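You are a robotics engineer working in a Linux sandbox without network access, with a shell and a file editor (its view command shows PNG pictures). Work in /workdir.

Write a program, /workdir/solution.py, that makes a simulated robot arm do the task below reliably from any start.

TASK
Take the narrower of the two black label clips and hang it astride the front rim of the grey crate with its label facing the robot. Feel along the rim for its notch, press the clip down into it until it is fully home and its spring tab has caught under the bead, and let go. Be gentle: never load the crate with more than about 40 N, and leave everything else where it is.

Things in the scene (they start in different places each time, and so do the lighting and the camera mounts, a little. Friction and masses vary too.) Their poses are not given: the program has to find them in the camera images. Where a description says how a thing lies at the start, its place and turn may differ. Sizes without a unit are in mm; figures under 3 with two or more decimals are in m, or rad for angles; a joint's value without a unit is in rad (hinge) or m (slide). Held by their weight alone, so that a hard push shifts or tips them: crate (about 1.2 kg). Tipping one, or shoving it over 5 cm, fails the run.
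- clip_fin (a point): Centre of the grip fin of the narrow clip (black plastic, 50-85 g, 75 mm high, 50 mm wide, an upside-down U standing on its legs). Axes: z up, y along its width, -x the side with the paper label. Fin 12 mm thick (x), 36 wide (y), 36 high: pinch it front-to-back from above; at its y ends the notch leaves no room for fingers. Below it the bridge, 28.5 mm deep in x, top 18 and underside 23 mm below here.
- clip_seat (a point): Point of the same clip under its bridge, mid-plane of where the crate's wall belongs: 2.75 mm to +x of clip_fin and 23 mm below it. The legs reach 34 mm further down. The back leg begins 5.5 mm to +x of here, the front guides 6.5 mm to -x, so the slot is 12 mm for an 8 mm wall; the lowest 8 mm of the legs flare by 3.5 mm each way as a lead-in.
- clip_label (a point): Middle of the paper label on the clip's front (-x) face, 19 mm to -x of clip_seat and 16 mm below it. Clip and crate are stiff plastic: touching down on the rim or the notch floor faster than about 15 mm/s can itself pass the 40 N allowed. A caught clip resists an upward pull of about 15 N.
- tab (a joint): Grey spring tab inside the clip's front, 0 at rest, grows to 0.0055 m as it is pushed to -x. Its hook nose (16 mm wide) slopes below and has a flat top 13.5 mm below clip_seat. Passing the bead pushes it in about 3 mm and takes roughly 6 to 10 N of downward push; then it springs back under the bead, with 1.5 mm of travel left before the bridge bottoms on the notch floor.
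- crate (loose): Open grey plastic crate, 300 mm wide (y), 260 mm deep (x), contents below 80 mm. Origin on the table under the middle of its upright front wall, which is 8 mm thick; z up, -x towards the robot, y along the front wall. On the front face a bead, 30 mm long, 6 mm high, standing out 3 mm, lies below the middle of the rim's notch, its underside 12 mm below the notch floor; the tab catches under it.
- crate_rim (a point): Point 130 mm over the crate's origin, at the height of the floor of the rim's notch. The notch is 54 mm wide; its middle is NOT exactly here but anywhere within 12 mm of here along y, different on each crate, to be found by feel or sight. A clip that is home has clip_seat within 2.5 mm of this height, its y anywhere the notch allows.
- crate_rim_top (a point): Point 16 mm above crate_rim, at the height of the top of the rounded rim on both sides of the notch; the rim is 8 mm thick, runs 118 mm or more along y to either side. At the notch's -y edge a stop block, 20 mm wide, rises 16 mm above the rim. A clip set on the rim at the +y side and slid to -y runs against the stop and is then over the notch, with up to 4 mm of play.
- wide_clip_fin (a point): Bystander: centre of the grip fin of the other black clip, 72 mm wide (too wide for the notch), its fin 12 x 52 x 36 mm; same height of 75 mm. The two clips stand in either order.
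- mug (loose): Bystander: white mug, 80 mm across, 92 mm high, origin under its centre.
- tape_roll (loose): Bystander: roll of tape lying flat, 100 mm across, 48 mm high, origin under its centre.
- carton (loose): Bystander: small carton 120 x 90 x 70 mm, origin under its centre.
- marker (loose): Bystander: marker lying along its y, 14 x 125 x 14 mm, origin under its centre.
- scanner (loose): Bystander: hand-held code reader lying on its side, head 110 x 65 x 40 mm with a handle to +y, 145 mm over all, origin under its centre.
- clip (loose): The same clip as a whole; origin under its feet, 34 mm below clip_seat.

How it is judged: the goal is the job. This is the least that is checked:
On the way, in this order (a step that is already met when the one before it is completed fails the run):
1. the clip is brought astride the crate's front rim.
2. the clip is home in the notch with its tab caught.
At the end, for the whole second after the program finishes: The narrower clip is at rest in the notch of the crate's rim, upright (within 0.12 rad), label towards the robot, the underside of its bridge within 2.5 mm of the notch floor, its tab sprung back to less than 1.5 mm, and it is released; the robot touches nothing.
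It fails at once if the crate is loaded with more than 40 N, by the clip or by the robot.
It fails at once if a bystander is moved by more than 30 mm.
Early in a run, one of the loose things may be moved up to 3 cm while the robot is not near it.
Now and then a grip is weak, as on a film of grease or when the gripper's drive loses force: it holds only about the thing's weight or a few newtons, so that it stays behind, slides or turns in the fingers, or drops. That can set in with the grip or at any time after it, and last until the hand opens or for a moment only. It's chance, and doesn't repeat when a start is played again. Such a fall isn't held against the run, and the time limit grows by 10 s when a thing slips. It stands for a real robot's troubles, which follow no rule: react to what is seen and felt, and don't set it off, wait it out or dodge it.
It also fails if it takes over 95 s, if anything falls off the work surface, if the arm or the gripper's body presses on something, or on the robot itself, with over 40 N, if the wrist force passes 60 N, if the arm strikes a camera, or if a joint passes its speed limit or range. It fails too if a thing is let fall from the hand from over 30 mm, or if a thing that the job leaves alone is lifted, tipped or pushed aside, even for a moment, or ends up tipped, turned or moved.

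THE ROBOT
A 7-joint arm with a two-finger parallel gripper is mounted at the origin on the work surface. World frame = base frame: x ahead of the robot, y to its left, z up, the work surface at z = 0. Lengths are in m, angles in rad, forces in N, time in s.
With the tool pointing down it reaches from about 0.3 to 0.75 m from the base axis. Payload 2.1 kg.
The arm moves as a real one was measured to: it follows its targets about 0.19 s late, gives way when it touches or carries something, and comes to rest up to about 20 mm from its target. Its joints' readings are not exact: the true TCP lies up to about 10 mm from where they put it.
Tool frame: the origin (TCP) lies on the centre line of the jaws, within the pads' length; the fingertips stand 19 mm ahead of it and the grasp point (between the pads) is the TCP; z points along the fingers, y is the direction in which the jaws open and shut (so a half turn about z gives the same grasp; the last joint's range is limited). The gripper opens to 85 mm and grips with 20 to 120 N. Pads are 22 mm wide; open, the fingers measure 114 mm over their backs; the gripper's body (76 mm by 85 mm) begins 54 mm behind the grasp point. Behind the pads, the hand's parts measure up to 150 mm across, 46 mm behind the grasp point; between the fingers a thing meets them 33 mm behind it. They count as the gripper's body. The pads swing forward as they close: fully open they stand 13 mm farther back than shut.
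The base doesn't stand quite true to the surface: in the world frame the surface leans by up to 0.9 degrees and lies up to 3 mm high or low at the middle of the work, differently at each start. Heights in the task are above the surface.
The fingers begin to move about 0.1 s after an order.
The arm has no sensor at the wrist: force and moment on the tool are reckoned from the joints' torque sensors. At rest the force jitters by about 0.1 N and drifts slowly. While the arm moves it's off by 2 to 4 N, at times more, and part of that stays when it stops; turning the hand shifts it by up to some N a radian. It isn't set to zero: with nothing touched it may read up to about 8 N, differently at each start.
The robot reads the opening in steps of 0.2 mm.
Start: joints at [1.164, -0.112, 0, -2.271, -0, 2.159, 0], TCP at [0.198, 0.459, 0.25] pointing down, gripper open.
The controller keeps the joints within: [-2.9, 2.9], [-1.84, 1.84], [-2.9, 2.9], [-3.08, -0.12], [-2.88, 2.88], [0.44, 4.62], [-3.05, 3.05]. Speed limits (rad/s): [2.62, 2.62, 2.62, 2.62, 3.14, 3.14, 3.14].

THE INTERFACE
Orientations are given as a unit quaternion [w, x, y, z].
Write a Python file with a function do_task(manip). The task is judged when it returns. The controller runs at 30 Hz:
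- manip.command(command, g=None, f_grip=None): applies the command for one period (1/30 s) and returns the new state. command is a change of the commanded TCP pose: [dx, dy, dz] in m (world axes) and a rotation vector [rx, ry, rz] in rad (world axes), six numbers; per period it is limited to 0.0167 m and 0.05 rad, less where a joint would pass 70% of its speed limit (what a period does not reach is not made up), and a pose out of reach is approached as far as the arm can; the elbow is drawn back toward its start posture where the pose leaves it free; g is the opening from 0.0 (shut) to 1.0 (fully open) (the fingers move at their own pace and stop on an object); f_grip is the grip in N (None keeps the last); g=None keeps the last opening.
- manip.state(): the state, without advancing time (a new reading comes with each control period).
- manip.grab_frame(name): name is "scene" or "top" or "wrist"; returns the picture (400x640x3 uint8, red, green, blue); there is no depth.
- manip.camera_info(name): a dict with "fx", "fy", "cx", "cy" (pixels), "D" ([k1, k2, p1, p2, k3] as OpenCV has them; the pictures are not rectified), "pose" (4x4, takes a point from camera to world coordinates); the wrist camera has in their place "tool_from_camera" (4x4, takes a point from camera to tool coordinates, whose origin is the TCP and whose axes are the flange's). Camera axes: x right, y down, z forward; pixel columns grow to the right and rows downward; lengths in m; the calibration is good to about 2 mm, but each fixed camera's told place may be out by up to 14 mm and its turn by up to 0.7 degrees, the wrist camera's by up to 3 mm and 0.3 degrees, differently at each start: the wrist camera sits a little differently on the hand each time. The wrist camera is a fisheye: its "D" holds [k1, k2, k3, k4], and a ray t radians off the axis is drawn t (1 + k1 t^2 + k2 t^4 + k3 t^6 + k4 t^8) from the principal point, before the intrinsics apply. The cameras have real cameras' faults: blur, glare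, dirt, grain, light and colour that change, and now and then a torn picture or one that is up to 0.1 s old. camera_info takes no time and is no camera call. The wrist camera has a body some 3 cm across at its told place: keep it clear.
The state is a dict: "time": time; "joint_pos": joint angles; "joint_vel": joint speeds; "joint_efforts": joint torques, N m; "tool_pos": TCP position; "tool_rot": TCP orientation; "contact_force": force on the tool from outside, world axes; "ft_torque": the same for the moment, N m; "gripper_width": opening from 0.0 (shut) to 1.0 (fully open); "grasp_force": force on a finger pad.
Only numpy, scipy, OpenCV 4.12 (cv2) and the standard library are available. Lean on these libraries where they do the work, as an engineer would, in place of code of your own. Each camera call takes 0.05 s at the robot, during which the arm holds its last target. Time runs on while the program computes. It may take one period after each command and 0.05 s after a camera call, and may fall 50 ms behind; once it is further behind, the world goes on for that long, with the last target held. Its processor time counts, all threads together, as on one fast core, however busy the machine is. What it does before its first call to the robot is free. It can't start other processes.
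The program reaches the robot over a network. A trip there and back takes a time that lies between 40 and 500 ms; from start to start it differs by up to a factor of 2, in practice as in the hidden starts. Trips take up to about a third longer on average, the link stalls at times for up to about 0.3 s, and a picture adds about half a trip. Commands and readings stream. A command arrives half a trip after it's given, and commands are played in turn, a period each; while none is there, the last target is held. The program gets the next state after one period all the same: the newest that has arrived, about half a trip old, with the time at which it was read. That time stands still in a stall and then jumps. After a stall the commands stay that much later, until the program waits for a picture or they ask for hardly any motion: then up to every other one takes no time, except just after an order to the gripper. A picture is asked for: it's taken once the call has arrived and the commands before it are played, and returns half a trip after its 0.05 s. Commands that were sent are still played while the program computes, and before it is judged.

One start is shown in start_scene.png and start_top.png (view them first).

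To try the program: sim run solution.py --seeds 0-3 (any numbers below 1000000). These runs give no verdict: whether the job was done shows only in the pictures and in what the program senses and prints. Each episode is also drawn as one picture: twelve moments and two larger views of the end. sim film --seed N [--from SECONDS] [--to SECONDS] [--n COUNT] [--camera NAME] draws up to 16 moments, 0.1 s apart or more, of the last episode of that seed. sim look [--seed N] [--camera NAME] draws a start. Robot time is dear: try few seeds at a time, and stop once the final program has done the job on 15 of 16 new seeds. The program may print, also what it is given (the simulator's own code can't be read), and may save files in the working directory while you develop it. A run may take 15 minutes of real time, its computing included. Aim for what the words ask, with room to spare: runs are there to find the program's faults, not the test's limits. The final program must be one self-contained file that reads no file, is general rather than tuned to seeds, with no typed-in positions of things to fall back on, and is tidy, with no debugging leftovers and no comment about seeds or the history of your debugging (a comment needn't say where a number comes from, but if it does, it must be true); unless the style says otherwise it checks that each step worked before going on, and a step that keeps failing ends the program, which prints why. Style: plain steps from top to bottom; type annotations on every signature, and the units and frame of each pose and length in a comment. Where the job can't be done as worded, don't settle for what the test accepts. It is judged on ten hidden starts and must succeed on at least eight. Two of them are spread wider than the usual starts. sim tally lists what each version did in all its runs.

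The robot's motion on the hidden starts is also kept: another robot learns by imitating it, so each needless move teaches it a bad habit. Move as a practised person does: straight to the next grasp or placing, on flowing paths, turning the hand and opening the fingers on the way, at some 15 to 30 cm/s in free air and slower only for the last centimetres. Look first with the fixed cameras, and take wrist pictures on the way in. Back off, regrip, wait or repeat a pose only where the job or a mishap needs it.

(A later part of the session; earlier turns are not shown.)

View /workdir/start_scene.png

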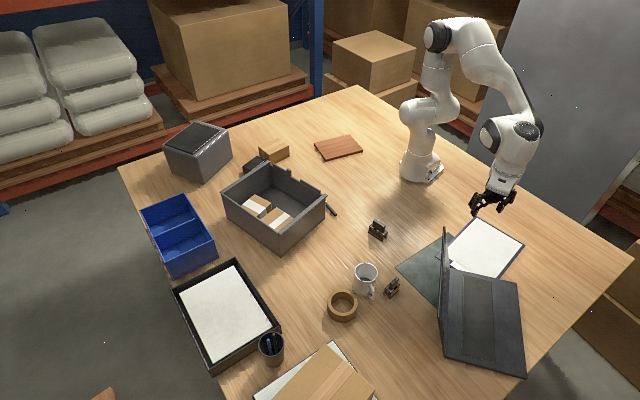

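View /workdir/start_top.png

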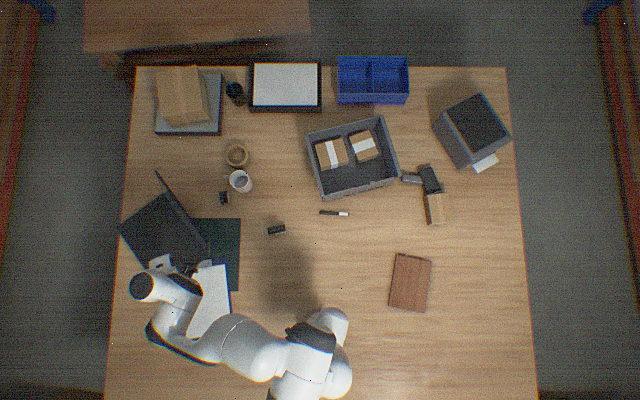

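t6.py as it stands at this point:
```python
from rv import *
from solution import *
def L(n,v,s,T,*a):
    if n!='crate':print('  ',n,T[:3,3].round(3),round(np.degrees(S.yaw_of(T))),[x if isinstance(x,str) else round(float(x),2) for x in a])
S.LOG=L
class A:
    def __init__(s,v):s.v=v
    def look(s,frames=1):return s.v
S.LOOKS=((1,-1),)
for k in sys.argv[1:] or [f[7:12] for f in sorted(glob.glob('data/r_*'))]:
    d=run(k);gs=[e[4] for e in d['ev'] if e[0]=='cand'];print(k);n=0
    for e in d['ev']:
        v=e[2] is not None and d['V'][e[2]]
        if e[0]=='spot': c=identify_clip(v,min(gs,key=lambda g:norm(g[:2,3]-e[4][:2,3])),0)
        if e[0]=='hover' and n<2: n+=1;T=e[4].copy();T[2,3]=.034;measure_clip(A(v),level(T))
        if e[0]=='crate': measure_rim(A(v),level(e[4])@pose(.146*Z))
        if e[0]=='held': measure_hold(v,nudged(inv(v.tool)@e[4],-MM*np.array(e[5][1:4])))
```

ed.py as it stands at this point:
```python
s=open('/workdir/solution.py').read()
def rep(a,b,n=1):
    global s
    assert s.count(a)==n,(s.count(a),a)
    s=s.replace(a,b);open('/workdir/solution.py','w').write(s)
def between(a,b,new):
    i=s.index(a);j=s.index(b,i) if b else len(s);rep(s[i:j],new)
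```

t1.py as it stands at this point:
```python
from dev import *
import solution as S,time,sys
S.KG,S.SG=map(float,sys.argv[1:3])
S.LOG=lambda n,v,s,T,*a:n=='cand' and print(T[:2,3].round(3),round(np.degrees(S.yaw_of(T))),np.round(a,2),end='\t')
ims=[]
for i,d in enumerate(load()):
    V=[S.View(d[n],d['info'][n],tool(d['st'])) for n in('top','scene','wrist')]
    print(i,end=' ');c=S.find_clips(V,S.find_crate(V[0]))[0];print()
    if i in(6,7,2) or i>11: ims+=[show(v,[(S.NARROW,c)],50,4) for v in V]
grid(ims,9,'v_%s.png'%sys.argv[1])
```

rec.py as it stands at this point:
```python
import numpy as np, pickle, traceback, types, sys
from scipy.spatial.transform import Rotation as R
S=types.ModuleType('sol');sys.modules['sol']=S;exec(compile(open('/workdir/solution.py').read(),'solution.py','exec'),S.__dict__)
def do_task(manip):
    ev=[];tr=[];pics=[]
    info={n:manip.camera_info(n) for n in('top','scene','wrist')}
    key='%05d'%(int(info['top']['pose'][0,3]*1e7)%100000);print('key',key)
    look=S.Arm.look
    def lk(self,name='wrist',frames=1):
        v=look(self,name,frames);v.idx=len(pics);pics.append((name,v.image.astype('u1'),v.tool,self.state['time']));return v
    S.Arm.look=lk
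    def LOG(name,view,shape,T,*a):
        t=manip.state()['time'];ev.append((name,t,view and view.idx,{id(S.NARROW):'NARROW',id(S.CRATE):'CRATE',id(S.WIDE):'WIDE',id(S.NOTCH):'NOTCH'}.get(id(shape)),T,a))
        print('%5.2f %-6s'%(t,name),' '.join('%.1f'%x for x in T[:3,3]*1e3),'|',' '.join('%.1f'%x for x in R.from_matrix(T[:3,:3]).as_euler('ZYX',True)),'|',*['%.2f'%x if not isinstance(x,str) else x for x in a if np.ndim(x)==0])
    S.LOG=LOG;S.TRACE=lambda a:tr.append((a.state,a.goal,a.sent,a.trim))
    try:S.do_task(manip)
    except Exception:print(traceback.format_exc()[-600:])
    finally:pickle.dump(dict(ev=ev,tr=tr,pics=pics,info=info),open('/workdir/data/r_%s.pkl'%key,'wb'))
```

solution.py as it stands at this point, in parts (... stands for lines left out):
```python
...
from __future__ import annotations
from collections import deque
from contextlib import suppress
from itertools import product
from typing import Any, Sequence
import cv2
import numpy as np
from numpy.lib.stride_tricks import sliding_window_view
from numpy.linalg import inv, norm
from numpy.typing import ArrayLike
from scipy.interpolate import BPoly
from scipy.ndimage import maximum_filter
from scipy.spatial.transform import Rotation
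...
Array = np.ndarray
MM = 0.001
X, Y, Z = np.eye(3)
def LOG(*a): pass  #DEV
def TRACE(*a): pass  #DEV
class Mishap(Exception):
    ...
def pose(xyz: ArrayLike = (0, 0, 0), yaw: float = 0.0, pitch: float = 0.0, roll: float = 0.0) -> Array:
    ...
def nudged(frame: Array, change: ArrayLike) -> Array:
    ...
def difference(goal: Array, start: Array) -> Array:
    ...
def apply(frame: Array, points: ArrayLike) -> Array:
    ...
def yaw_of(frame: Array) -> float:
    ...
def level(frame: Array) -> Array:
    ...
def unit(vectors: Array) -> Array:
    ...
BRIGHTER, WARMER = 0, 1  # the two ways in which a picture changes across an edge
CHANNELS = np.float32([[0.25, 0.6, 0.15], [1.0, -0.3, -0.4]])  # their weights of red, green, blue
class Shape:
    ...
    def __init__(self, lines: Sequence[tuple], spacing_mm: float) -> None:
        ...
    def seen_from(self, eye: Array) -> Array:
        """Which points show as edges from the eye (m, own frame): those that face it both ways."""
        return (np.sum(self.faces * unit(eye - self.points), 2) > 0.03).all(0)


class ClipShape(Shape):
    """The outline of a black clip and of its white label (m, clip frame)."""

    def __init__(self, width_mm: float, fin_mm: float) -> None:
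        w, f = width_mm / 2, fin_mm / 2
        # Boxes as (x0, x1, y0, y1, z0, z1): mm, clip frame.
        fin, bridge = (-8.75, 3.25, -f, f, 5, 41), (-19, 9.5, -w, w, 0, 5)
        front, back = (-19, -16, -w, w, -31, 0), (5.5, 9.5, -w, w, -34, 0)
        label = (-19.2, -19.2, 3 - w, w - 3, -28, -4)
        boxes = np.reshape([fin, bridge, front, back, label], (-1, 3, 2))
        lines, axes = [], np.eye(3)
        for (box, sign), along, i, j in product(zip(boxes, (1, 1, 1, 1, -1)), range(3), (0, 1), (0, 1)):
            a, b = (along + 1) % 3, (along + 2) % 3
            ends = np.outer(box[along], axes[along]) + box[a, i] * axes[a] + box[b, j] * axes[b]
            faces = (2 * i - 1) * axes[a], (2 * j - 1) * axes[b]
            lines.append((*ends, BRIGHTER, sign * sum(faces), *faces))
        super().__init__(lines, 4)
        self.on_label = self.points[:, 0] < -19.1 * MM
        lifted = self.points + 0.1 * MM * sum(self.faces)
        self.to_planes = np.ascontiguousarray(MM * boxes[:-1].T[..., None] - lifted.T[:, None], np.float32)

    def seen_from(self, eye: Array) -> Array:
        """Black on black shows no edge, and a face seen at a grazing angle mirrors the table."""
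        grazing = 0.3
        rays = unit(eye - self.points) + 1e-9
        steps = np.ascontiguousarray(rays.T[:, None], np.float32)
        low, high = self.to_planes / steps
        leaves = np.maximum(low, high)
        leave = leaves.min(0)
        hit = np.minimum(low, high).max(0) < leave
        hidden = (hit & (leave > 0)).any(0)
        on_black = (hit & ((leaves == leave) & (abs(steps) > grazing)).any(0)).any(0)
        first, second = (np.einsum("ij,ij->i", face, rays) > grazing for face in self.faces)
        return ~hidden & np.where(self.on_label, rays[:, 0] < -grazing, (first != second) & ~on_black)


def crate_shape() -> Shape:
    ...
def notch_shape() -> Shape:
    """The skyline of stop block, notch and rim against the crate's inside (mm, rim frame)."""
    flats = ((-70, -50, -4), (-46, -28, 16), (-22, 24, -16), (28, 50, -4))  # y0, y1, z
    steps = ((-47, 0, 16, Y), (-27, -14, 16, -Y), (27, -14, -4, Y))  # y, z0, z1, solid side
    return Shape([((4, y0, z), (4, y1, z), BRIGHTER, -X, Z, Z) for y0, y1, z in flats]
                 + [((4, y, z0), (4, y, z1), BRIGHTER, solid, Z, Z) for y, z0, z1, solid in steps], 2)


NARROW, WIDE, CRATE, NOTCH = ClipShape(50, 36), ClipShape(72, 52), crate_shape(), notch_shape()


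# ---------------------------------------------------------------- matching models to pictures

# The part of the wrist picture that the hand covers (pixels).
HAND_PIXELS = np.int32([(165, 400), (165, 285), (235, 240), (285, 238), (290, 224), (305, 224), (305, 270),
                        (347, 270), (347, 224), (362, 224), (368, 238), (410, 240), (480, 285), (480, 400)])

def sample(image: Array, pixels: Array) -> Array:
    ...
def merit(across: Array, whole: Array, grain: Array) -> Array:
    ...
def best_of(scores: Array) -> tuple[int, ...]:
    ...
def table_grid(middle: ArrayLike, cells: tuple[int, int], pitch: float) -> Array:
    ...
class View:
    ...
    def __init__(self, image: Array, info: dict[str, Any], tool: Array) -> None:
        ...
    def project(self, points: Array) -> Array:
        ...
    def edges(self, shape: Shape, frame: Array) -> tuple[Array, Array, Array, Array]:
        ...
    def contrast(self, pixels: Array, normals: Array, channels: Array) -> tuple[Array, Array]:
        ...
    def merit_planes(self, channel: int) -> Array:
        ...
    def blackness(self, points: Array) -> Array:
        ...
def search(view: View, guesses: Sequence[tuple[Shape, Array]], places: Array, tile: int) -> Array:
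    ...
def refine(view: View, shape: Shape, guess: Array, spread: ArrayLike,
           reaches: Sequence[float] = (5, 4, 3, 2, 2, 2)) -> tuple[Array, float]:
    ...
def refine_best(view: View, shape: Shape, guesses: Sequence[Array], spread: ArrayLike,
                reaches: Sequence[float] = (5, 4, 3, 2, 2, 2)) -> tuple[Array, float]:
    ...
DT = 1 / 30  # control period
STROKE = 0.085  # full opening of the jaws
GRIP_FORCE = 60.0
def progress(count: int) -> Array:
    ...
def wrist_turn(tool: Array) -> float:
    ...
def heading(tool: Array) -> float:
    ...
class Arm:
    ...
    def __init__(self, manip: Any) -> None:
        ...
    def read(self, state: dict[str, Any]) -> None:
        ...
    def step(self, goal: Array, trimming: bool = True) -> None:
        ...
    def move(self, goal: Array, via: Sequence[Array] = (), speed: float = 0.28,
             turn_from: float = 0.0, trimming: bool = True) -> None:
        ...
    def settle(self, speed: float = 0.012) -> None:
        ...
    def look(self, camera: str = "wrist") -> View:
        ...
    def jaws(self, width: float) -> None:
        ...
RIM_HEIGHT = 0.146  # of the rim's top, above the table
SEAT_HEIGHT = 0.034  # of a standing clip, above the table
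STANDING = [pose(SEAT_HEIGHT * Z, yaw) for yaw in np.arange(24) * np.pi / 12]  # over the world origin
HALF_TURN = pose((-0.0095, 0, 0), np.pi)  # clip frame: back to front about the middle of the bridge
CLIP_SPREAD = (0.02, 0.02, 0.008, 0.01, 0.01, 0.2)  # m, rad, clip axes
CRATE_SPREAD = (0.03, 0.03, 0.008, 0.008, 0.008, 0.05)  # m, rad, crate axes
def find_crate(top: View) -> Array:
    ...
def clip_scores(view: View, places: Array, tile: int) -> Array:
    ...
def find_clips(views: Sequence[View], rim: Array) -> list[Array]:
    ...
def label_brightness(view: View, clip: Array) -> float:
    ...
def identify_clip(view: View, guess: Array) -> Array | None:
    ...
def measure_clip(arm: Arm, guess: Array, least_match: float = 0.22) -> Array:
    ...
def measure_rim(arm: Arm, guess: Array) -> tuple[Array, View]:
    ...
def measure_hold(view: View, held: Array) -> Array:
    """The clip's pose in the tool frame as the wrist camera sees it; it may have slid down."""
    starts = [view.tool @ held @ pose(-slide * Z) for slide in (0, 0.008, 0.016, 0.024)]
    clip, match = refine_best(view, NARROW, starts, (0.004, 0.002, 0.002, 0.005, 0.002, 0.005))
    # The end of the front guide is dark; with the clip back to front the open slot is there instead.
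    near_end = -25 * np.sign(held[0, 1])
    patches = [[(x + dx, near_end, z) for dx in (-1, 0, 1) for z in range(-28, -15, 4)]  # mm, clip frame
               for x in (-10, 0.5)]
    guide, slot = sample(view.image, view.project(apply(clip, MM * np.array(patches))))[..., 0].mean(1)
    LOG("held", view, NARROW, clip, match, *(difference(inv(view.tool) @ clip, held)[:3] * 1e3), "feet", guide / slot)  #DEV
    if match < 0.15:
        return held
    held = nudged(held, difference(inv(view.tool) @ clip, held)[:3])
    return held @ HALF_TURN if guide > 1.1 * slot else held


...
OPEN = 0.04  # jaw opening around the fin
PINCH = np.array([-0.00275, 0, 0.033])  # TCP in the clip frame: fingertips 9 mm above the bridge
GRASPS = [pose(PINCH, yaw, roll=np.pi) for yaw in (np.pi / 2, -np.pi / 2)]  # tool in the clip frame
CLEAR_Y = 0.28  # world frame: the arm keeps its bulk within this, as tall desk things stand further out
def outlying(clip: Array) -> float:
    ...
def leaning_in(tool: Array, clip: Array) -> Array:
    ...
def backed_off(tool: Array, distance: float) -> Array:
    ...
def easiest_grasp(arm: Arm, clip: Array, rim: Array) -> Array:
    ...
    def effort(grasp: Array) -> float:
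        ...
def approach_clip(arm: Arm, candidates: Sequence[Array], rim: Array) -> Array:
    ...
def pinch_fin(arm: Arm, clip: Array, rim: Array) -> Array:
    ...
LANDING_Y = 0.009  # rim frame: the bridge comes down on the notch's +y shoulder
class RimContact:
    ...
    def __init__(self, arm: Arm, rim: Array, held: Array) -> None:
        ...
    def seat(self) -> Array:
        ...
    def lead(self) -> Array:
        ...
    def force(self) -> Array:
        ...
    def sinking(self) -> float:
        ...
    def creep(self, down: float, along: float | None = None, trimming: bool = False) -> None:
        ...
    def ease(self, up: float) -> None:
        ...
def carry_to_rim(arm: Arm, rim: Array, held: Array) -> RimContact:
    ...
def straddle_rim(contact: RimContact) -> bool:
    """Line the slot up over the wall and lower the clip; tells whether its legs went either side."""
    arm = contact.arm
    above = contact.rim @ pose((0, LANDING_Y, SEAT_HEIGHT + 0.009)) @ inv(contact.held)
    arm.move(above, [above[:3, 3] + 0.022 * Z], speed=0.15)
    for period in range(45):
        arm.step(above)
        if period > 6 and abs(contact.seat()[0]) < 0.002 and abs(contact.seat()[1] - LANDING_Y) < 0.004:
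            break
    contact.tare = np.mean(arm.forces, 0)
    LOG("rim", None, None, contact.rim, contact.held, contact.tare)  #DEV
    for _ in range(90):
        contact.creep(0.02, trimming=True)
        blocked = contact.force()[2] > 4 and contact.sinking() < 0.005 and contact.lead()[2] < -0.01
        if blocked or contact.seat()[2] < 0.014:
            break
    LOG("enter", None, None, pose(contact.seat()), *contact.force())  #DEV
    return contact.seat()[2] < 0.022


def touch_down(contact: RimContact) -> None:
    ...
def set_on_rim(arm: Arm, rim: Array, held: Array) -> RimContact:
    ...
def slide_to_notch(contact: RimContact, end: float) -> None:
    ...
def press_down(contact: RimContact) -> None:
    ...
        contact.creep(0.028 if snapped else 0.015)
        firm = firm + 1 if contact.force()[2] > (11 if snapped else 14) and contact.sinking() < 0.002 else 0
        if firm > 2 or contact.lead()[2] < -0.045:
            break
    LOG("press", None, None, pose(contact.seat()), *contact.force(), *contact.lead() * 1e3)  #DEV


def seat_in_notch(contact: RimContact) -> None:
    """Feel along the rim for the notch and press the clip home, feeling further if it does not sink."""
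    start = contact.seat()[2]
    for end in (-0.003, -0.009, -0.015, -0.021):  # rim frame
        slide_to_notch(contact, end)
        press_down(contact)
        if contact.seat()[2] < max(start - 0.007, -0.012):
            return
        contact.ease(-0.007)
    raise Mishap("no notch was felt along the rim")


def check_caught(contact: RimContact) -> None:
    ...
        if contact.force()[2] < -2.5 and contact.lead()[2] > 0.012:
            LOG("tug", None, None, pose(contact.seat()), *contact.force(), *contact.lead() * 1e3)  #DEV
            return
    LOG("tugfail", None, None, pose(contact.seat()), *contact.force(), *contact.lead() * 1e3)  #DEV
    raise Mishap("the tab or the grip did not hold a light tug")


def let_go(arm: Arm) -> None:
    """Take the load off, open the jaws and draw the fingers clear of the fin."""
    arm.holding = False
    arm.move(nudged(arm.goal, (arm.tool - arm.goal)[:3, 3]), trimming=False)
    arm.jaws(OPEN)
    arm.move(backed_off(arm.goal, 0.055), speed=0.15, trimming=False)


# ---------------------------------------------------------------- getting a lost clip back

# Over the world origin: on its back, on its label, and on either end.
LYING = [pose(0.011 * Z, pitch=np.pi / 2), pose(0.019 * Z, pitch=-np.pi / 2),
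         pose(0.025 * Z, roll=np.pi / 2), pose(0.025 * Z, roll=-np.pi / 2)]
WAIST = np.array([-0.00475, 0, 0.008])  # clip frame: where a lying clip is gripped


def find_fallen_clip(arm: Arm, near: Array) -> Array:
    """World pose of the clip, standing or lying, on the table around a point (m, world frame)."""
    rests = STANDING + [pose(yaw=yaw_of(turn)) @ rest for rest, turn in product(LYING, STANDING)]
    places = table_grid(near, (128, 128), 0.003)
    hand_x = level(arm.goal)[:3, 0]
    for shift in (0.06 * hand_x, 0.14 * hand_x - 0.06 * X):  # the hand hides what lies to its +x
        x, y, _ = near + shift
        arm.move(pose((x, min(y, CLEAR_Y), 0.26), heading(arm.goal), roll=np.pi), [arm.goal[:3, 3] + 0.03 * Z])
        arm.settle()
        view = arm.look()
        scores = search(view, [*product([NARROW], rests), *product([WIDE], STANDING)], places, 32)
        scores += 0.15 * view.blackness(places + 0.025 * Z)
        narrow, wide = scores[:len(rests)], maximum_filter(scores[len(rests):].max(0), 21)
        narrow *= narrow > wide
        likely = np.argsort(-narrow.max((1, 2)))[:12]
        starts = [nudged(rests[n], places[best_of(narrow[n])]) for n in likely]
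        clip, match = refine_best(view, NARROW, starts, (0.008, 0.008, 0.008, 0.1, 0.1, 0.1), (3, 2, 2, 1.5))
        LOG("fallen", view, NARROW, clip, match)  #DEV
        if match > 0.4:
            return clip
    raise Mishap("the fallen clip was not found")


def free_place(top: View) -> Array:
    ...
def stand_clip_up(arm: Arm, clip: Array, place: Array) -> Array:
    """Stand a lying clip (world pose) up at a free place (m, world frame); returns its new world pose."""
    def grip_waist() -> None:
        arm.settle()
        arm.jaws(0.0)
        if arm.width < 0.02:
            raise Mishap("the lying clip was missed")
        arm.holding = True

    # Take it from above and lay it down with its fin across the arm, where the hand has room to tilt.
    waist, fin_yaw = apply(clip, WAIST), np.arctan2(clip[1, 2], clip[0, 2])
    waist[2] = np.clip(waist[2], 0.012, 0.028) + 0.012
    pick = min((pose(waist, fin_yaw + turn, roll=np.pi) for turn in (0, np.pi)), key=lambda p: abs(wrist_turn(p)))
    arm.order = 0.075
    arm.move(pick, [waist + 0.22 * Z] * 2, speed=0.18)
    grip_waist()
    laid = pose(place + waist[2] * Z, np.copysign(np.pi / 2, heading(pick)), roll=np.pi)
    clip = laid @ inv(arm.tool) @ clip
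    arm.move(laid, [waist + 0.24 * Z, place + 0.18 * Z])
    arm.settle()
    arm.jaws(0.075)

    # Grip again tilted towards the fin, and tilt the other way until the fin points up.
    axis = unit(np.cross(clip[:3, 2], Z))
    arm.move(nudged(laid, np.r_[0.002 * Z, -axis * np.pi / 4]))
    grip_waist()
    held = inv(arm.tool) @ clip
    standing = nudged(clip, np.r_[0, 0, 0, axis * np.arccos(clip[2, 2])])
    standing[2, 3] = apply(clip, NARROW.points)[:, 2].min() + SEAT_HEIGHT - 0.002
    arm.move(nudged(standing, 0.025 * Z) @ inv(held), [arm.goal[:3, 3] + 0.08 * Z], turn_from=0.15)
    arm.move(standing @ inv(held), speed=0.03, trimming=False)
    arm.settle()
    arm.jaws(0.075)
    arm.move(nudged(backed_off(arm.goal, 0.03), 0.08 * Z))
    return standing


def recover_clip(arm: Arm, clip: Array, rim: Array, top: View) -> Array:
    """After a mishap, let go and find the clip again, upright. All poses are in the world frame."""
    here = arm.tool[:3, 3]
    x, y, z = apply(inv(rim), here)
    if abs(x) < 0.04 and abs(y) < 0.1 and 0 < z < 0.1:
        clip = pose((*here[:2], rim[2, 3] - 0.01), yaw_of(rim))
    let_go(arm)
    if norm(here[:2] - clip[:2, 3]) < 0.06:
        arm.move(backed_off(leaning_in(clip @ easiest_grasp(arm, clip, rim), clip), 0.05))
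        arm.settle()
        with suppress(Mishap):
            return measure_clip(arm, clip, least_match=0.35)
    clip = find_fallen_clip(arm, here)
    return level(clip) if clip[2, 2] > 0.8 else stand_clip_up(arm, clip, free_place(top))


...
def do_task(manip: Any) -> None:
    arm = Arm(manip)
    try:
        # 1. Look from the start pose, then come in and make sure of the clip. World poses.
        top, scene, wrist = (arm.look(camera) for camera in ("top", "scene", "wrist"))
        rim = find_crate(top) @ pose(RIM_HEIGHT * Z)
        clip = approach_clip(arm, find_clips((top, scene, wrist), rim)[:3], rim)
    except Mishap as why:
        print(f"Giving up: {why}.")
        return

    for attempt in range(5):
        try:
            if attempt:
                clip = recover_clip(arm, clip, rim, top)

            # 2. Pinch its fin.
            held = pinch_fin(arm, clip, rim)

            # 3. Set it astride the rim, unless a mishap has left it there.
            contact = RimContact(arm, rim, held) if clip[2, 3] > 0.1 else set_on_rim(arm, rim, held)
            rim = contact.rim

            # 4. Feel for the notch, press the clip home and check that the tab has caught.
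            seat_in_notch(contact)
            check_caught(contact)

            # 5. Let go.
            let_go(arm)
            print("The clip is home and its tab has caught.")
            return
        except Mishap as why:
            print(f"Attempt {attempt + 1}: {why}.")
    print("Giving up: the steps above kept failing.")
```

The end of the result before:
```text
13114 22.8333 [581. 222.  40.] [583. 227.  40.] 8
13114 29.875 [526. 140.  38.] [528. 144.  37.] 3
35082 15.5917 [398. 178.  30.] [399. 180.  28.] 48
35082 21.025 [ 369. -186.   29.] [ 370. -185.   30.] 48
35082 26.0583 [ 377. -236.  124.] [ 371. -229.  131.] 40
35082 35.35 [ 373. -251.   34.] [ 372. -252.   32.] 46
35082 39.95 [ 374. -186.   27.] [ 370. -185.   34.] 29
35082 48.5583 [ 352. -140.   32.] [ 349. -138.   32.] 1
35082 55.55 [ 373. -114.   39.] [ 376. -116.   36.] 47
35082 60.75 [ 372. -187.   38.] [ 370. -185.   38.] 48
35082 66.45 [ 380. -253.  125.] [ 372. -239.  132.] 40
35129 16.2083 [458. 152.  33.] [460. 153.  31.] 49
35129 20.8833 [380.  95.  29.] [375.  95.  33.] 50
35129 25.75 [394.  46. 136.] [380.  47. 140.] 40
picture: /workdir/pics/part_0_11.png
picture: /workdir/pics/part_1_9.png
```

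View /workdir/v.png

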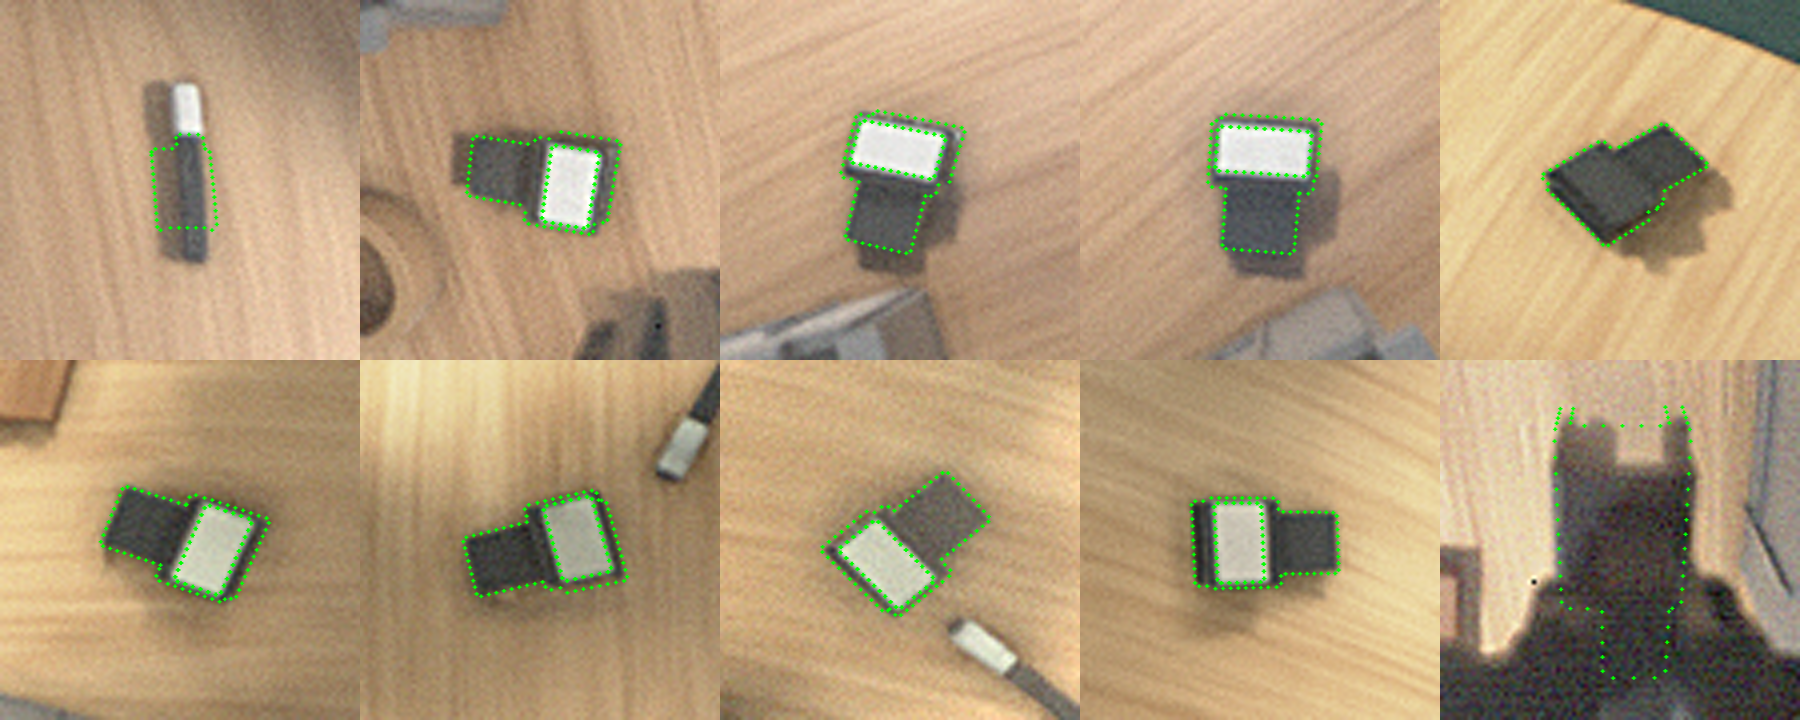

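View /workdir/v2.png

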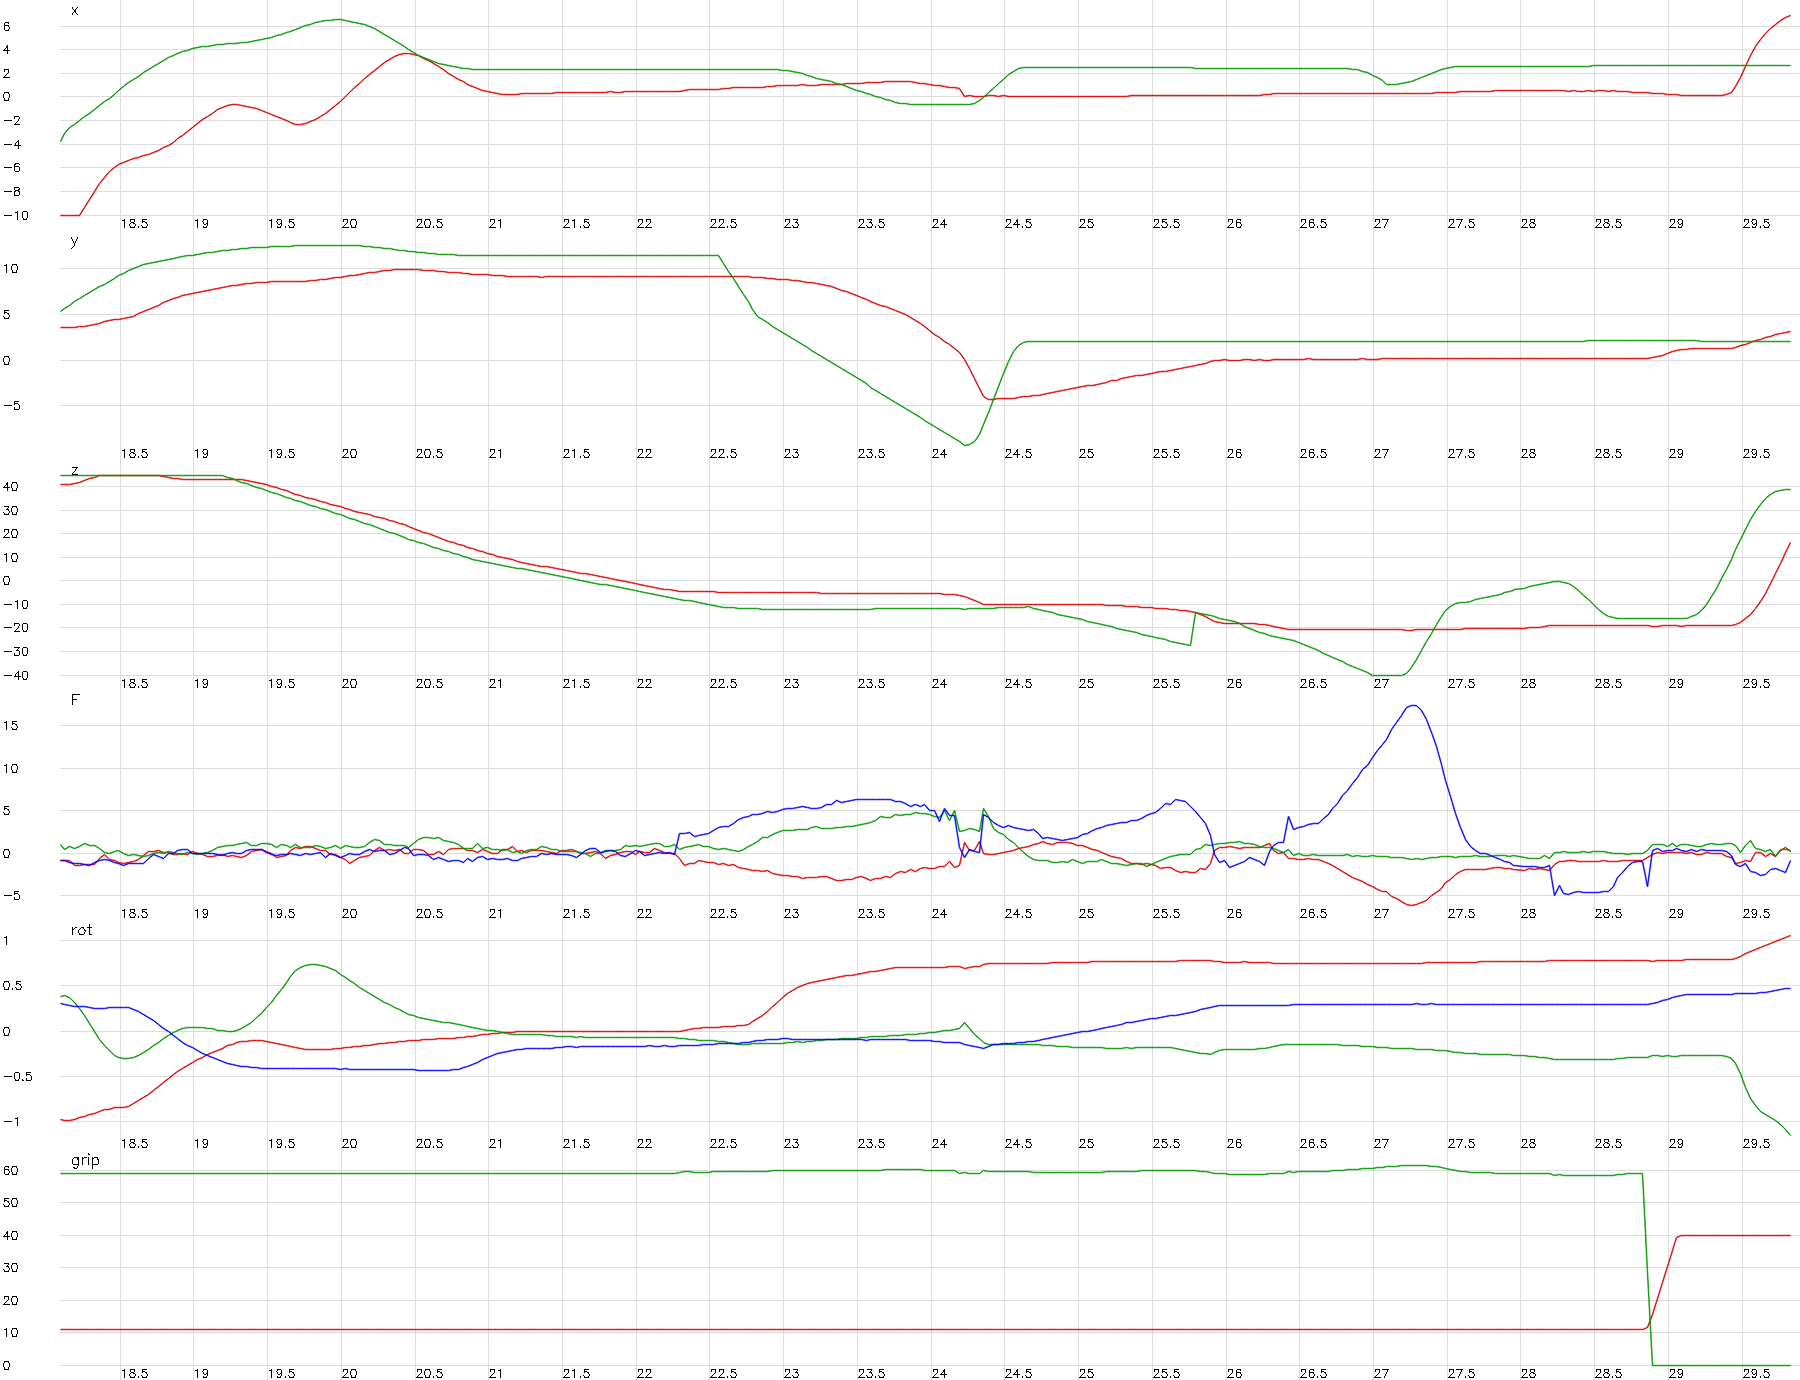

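```bash
cd /workdir; OPENBLAS_NUM_THREADS=1 python3 t6.py > before.txt; python3 - <<'E'
from ed import *
rep('''    def __init__(self, width_mm: float, fin_mm: float) -> None:
''','''    def __init__(self, width_mm: float, fin_mm: float, grazing: float = 0.3) -> None:
        """A face seen at a sine of less than grazing mirrors the table and does not count as black."""
        self.grazing = grazing
''')
rep('''        """Black on black shows no edge, and a face seen at a grazing angle mirrors the table."""
        grazing = 0.3
''','''        """Which points show as edges from the eye (m, clip frame). Black on black shows none."""
        grazing = self.grazing
''')
rep('(-19, -16, -w, w, -31, 0)','(-19, -6.5, -w, w, -31, 0)')
rep('NARROW, WIDE, CRATE, NOTCH = ClipShape(50, 36), ClipShape(72, 52), crate_shape(), notch_shape()\n',
'NARROW, WIDE, CRATE, NOTCH = ClipShape(50, 36), ClipShape(72, 52), crate_shape(), notch_shape()\nIN_HAND = ClipShape(50, 36, grazing=0.12)  # lifted off the table, the ends of its legs show too\n')
rep('refine_best(view, NARROW, [view.tool @ held','refine_best(view, IN_HAND, [view.tool @ held')
rep('LOG("held", view, NARROW','LOG("held", view, IN_HAND')
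rep('[0, 0.07, 0.03]','[0, 0.04, 0.03]')
rep('* np.sign(contact.held[0, 1]), 0.065))','* np.sign(contact.held[0, 1]), 0.072))')
between('    above = contact.rim','    LOG("enter"','''    arm.move(contact.rim @ pose((0, LANDING_Y, SEAT_HEIGHT + 0.026)) @ inv(contact.held), speed=0.18)
    for _ in range(75):  # the last of the error is trimmed away on the way down
        x, y, z = contact.seat()
        lined_up = abs(x) < 0.0025 and abs(y - LANDING_Y) < 0.004
        if lined_up and z < SEAT_HEIGHT + 0.012:
            break
        contact.tare()
        contact.creep(0.024 if lined_up or z > SEAT_HEIGHT + 0.012 else 0.0, trimming=True)
    contact.tare()
    LOG("rim", None, None, contact.rim, contact.held, contact.unloaded)  #DEV
    for _ in range(90):
        contact.creep(0.02, trimming=True)
        blocked = contact.force()[2] > 4 and contact.sinking() < 0.005 and contact.lead()[2] < -0.01
        if blocked or contact.seat()[2] < 0.014:
            break
''')
rep('''        LOG("rim", None, None, self.rim, self.held, self.unloaded)  #DEV
''','')
between('def seat_in_notch','def let_go','''def holds_a_tug(contact: RimContact) -> bool:
    """Tug lightly, too little to lift the crate: a caught clip rises only by the tab's play."""
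    home = contact.seat()[2]
    contact.ease(0.009)
    for _ in range(60):
        contact.creep(-0.015)
        if contact.seat()[2] > home + 0.004:
            break
        if contact.force()[2] < -2.5 and contact.lead()[2] > 0.012:
            LOG("tug", None, None, pose(contact.seat()), *contact.force(), *contact.lead() * 1e3)  #DEV
            return True
    LOG("tugfail", None, None, pose(contact.seat()), *contact.force(), *contact.lead() * 1e3)  #DEV
    return False


def seat_in_notch(contact: RimContact) -> None:
    """Feel along the rim for the notch and press the clip home, feeling further while it does not sink."""
    start = contact.seat()[2]
    for end in (-0.004, -0.012, -0.02):  # rim frame
        slide_to_notch(contact, end)
        press_down(contact)
        sank = contact.seat()[2] < max(start - 0.004, -0.011)
        if holds_a_tug(contact):
            return
        touch_down(contact)
        if sank:
            raise Mishap("the tab or the grip did not hold a light tug")
    raise Mishap("no notch was felt along the rim")


''')
rep('''            check_caught(contact)
''','')
rep('''WAIST = np.array([-0.00475, 0, 0.008])  # clip frame: where a lying clip is gripped''',
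'''BODY, BRIDGE = (-0.00475, 0, -0.01), (-0.00475, 0, 0.002)  # clip frame: where a lying clip is gripped''')
rep('(0.008, 0.008, 0.008, 0.1, 0.1, 0.1), (3, 2, 2, 1.5))','(0.001, 0.001, 0.001, 0.05, 0.05, 0.05), (3, 2, 2, 1.5))')
between('    def grip_waist','def recover_clip','''    def grip() -> None:
        arm.settle(0.006)
        arm.jaws(0.0)
        if arm.width < 0.02:
            raise Mishap("the lying clip was missed")
        arm.holding = True

    def set_down(tool: Array) -> None:
        """From just above a world pose, go a little below it, so that the table surely bears the clip."""
        arm.settle()
        arm.move(nudged(tool, -0.01 * Z), speed=0.04, trimming=False)
        arm.jaws(STROKE)

    # Take it from above and lay it down with its fin across the arm, where the hand has room to tilt.
    height = Z * (0.038 if abs(clip[2, 1]) > 0.7 else 0.025)  # of the TCP above the table
    body, fin_yaw = apply(clip, BODY) * [1, 1, 0] + height, np.arctan2(clip[1, 2], clip[0, 2])
    pick = min((pose(body, fin_yaw + turn, roll=np.pi) for turn in (0, np.pi)), key=lambda p: abs(wrist_turn(p)))
    arm.order = STROKE
    arm.move(nudged(pick, 0.04 * Z), [body + 0.22 * Z] * 2)
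    arm.move(pick, speed=0.06)
    grip()
    laid = pose(place + height, np.copysign(np.pi / 2, heading(pick)), roll=np.pi)
    clip = laid @ inv(arm.tool) @ clip
    arm.move(nudged(laid, 0.015 * Z), [body + 0.24 * Z, place + 0.18 * Z])
    set_down(laid)

    # Grip again tilted towards the fin, and tilt the other way until the fin points up.
    quarter_turn = np.r_[0, 0, 0, unit(np.cross(clip[:3, 2], Z)) * np.pi / 2]
    laid[:2, 3] = apply(clip, BRIDGE)[:2]
    arm.move(nudged(laid, -quarter_turn / 2))
    grip()
    held = inv(arm.tool) @ clip
    standing = nudged(clip, quarter_turn)
    standing[2, 3] = SEAT_HEIGHT
    arm.move(nudged(standing, 0.02 * Z) @ inv(held), [arm.goal[:3, 3] + 0.08 * Z], turn_from=0.15)
    set_down(standing @ inv(held))
    arm.move(nudged(backed_off(arm.goal, 0.05), 0.07 * Z), [backed_off(arm.goal, 0.05)[:3, 3]])
    return standing


''')
E
sed -i "s/id(S.NOTCH):'NOTCH'/id(S.NOTCH):'NOTCH',id(S.IN_HAND):'IN_HAND'/" rec.py drop.py stay.py rimslip.py
export OPENBLAS_NUM_THREADS=1; python3 t1.py 0 0 > o0 & python3 t6.py > after.txt; wait; cat o0; for k in held spot hover; do paste <(grep $k before.txt) <(grep $k after.txt); done
```

```text
0 [0.438 0.214] 120 [3.88 2.07 1.82]	[0.478 0.374] 0 [3.32 1.5  1.81]	
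1 [0.578 0.266] 60 [4.38 2.29 1.84]	[0.446 0.182] 0 [3.65 1.81 2.09]	
2 [0.526 0.362] -90 [3.62 1.69 1.48]	[0.686 0.33 ] 60 [3.45 1.52 1.45]	
3 [0.538 0.23 ] 75 [4.44 2.31 2.  ]	[0.466 0.318] 0 [3.7  1.7  2.12]	
4 [0.49  0.274] 90 [4.32 2.1  1.99]	[0.442 0.374] 0 [3.76 1.77 2.22]	
5 [0.494 0.178] 90 [4.32 2.45 1.77]	[0.478 0.342] 0 [3.36 1.6  1.87]	
6 [0.406 0.394] -135 [3.67 1.26 1.24]	[0.53  0.466] -135 [3.66 1.26 1.14]	
7 [0.418 0.41 ] 15 [3.8  1.93 1.44]	[0.342 0.478] -45 [3.18 1.31 1.29]	
8 [0.51 0.31] 30 [3.88 1.8  1.44]	[0.37  0.482] -45 [3.42 1.34 1.31]	
9 [0.478 0.274] 60 [4.43 2.42 1.85]	[0.502 0.35 ] 0 [3.52 1.67 2.01]	
10 [0.514 0.162] 45 [4.53 2.28 1.79]	[0.494 0.366] -15 [3.61 1.82 2.25]	
11 [0.454 0.278] 90 [4.35 2.1  1.89]	[ 0.454 -0.03 ] -30 [3.77 1.52 1.48]	
12 [0.458 0.446] 75 [3.6  1.59 1.32]	[0.518 0.466] 180 [3.21 1.21 1.09]	
13 [0.462 0.446] -90 [3.73 1.59 1.53]	[ 0.41  -0.002] -30 [3.61 1.47 1.47]	
14 [0.414 0.378] 135 [4.07 1.65 1.49]	[0.394 0.058] -165 [3.78 1.36 1.38]	
15 [0.334 0.342] -15 [4.15 1.9  1.54]	[0.274 0.418] 0 [3.58 1.33 1.28]	
16 [0.558 0.442] 180 [3.54 1.64 1.39]	[0.414 0.458] 60 [3.2  1.31 1.22]	
17 [0.498 0.182] 60 [3.94 2.12 1.73]	[0.434 0.33 ] 0 [3.29 1.57 1.82]	
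18 [0.414 0.318] 0 [4.53 2.21 1.71]	[0.314 0.45 ] -60 [3.75 1.42 1.4 ]	
19 [0.462 0.354] 90 [4.43 2.11 1.92]	[0.418 0.19 ] 0 [3.8  1.88 2.32]	
20 [0.382 0.25 ] -15 [3.86 1.89 1.44]	[0.362 0.458] -90 [3.28 1.31 1.28]	
   held [0.477 0.01  0.208] -9 [0.35, -0.25, 1.11, -0.72, 'feet', 0.15]	   held [0.478 0.011 0.209] -9 [0.39, -1.46, 0.97, -1.49, 'feet', 0.17]
   held [ 0.503 -0.142  0.211] -15 [0.34, -0.47, 0.29, -1.08, 'feet', 0.14]	   held [ 0.502 -0.144  0.212] -16 [0.48, -2.58, 0.07, -1.64, 'feet', 0.18]
   held [ 0.536 -0.151  0.21 ] -2 [0.37, -0.66, 0.93, -0.62, 'feet', 0.34]	   held [ 0.536 -0.151  0.21 ] -2 [0.42, -1.0, 0.93, -1.06, 'feet', 0.34]
   held [ 0.396 -0.196  0.21 ] -3 [0.36, -7.89, 0.3, -1.64, 'feet', 1.2]	   held [ 0.395 -0.205  0.211] -3 [0.4, 0.88, 0.87, -1.25, 'feet', 0.23]
   held [ 0.454 -0.117  0.212] -7 [0.35, -0.56, 0.32, -0.83, 'feet', 0.22]	   held [ 0.454 -0.117  0.212] -7 [0.48, -0.4, 0.13, -1.06, 'feet', 0.21]
   held [ 0.522 -0.066  0.208] -15 [0.37, -1.54, 1.01, -0.15, 'feet', 0.31]	   held [ 0.522 -0.066  0.208] -15 [0.29, -1.53, 1.25, -0.16, 'feet', 0.3]
   held [0.473 0.023 0.214] -11 [0.39, 0.07, 1.32, -2.39, 'feet', 0.25]	   held [0.473 0.023 0.213] -11 [0.48, 0.05, 1.25, -2.32, 'feet', 0.24]
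   held [ 0.56  -0.191  0.211] 2 [0.39, -0.97, 0.77, -0.49, 'feet', 0.15]	   held [ 0.56  -0.191  0.212] 2 [0.49, -0.9, 0.88, -0.64, 'feet', 0.15]
   held [ 0.418 -0.223  0.201] -16 [0.43, 2.35, 0.68, 6.98, 'feet', 0.27]	   held [ 0.419 -0.222  0.208] -16 [0.45, 1.29, 0.12, -0.16, 'feet', 0.17]
   held [ 0.512 -0.168  0.206] -11 [0.48, -2.2, 2.81, -0.36, 'feet', 0.09]	   held [ 0.512 -0.168  0.206] -11 [0.57, -2.54, 2.83, -0.62, 'feet', 0.09]
   held [ 0.555 -0.108  0.208] -17 [0.4, -0.79, 0.25, -1.14, 'feet', 0.11]	   held [ 0.555 -0.108  0.208] -17 [0.45, -1.01, 0.2, -1.48, 'feet', 0.11]
   held [ 0.55  -0.07   0.203] 15 [0.43, -0.78, 2.68, 6.52, 'feet', 0.23]	   held [ 0.55  -0.069  0.203] 15 [0.4, -0.02, 2.96, 6.8, 'feet', 0.21]
   held [0.495 0.075 0.203] -6 [0.33, 6.56, 2.62, 1.59, 'feet', 0.16]	   held [0.495 0.075 0.203] -6 [0.42, 6.64, 2.88, 1.75, 'feet', 0.13]
   held [ 0.399 -0.166  0.212] 11 [0.41, -0.95, -0.5, -1.2, 'feet', 0.57]	   held [ 0.399 -0.167  0.213] 11 [0.27, -1.79, -0.49, -1.73, 'feet', 0.72]
   held [ 0.5   -0.116  0.207] 16 [0.33, -1.02, -0.62, -0.71, 'feet', 0.11]	   held [ 0.5   -0.116  0.208] 16 [0.46, -0.92, -0.67, -1.36, 'feet', 0.11]
   held [ 0.409 -0.124  0.209] 7 [0.4, -0.8, 0.77, -0.76, 'feet', 0.11]	   held [ 0.409 -0.124  0.209] 7 [0.48, -0.99, 0.82, -0.89, 'feet', 0.1]
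   held [0.43  0.019 0.212] -9 [0.39, 1.45, 0.74, -2.29, 'feet', 0.31]	   held [0.43  0.019 0.212] -9 [0.47, 1.33, 0.74, -2.34, 'feet', 0.31]
   held [ 0.468 -0.076  0.212] 10 [0.33, 0.61, 1.8, -0.51, 'feet', 0.13]	   held [ 0.467 -0.075  0.212] 10 [0.49, -0.49, 1.81, -1.05, 'feet', 0.15]
   spot [0.452 0.229 0.034] 113 [0.46, 'wide', 0.25]	   spot [0.452 0.229 0.034] 113 [0.46, 'wide', 0.36]
   spot [0.44  0.444 0.034] 74 [0.52, 'wide', 0.35]	   spot [0.44  0.444 0.034] 74 [0.52, 'wide', 0.35]
   spot [0.559 0.268 0.034] 67 [0.39, 'wide', 0.31]	   spot [0.558 0.268 0.034] 67 [0.39, 'wide', 0.31]
   spot [0.519 0.437 0.034] 32 [0.06, 'wide', 0.06]	   spot [0.519 0.437 0.034] 32 [0.06, 'wide', 0.06]
   spot [0.511 0.472 0.034] -148 [0.06, 'wide', 0.07]	   spot [0.51  0.472 0.034] -148 [0.06, 'wide', 0.07]
   spot [0.37  0.386 0.034] -137 [0.27, 'wide', 0.24]	   spot [0.37  0.387 0.034] -137 [0.28, 'wide', 0.22]
   spot [0.368 0.389 0.034] -137 [0.29, 'wide', 0.25]	   spot [0.369 0.388 0.034] -138 [0.3, 'wide', 0.26]
   spot [0.511 0.162 0.034] 89 [0.67, 'wide', 0.43]	   spot [0.511 0.162 0.034] 89 [0.66, 'wide', 0.46]
   spot [0.451 0.298 0.034] 69 [0.32, 'wide', 0.24]	   spot [0.451 0.298 0.034] 69 [0.32, 'wide', 0.26]
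   spot [0.486 0.261 0.034] -92 [0.76, 'wide', 0.39]	   spot [0.485 0.261 0.034] -91 [0.77, 'wide', 0.42]
   spot [0.549 0.444 0.034] 179 [0.55, 'wide', 0.5]	   spot [0.549 0.444 0.034] 179 [0.56, 'wide', 0.48]
   spot [0.522 0.23  0.034] 77 [0.46, 'wide', 0.33]	   spot [0.522 0.23  0.034] 77 [0.45, 'wide', 0.33]
   spot [0.46  0.25  0.034] 102 [0.71, 'wide', 0.31]	   spot [0.46  0.25  0.034] 102 [0.7, 'wide', 0.39]
   spot [0.492 0.163 0.034] -134 [0.58, 'wide', 0.47]	   spot [0.492 0.163 0.034] -134 [0.65, 'wide', 0.41]
   spot [0.438 0.209 0.035] -57 [0.42, 'wide', 0.32]	   spot [0.439 0.209 0.035] -57 [0.41, 'wide', 0.32]
   spot [0.524 0.357 0.034] -82 [0.31, 'wide', 0.19]	   spot [0.525 0.356 0.034] -84 [0.26, 'wide', 0.18]
   spot [0.414 0.371 0.034] -48 [0.48, 'wide', 0.32]	   spot [0.414 0.371 0.034] -48 [0.51, 'wide', 0.31]
   spot [0.46  0.435 0.034] -97 [0.62, 'wide', 0.35]	   spot [0.46  0.435 0.034] -95 [0.63, 'wide', 0.36]
   spot [0.528 0.104 0.034] -8 [0.59, 'wide', 0.39]	   spot [0.528 0.104 0.034] -8 [0.6, 'wide', 0.38]
   spot [0.327 0.348 0.034] -4 [0.49, 'wide', 0.44]	   spot [0.327 0.348 0.034] -4 [0.51, 'wide', 0.41]
   spot [0.4   0.42  0.034] 27 [0.36, 'wide', 0.38]	   spot [0.4   0.42  0.034] 27 [0.4, 'wide', 0.37]
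   spot [0.508 0.316 0.034] -139 [0.64, 'wide', 0.38]	   spot [0.508 0.315 0.034] -139 [0.67, 'wide', 0.39]
   hover [0.456 0.23  0.034] 114 [0.68]	   hover [0.457 0.231 0.033] 114 [0.68]
   hover [0.458 0.228 0.034] 114 [0.66]	   hover [0.458 0.228 0.033] 114 [0.67]
   hover [0.442 0.444 0.037] 71 [0.53]	   hover [0.442 0.444 0.036] 71 [0.54]
   hover [0.561 0.263 0.041] 66 [0.5]	   hover [0.561 0.263 0.041] 66 [0.51]
   hover [0.369 0.393 0.034] -135 [0.28]	   hover [0.369 0.393 0.034] -135 [0.27]
   hover [0.373 0.387 0.034] -137 [0.37]	   hover [0.373 0.388 0.034] -137 [0.38]
   hover [0.506 0.161 0.035] 87 [0.7]	   hover [0.506 0.161 0.034] 87 [0.71]
   hover [0.454 0.295 0.037] 70 [0.54]	   hover [0.454 0.295 0.037] 70 [0.55]
   hover [0.459 0.301 0.036] 70 [0.56]	   hover [0.459 0.301 0.036] 70 [0.57]
   hover [0.488 0.259 0.037] -90 [0.76]	   hover [0.488 0.259 0.036] -90 [0.76]
   hover [0.552 0.443 0.029] 178 [0.59]	   hover [0.552 0.442 0.031] 178 [0.57]
   hover [0.522 0.226 0.035] 77 [0.78]	   hover [0.523 0.226 0.034] 77 [0.78]
   hover [0.464 0.252 0.031] 101 [0.74]	   hover [0.465 0.252 0.03 ] 101 [0.74]
   hover [ 0.351 -0.255  0.034] -110 [0.27]	   hover [ 0.351 -0.255  0.034] -110 [0.28]
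   hover [0.492 0.161 0.034] -136 [0.78]	   hover [0.492 0.162 0.034] -135 [0.78]
   hover [0.385 0.072 0.038] 90 [0.5]	   hover [0.385 0.072 0.035] 90 [0.49]
   hover [0.432 0.21  0.038] -56 [0.79]	   hover [0.432 0.211 0.037] -57 [0.79]
   hover [0.526 0.351 0.036] -86 [0.69]	   hover [0.527 0.351 0.035] -86 [0.69]
   hover [0.412 0.364 0.034] -41 [0.39]	   hover [0.413 0.366 0.034] -40 [0.37]
   hover [0.463 0.436 0.031] -97 [0.7]	   hover [0.463 0.436 0.031] -97 [0.69]
   hover [0.526 0.099 0.035] -7 [0.77]	   hover [0.526 0.099 0.035] -7 [0.78]
   hover [ 0.568 -0.164  0.034] 22 [0.19]	   hover [ 0.57  -0.169  0.034] 22 [0.15]
   hover [0.332 0.347 0.03 ] -5 [0.55]	   hover [0.332 0.346 0.032] -5 [0.53]
   hover [0.404 0.411 0.042] 31 [0.56]	   hover [0.404 0.411 0.042] 30 [0.55]
   hover [0.507 0.311 0.037] -143 [0.75]	   hover [0.506 0.311 0.037] -143 [0.76]
```

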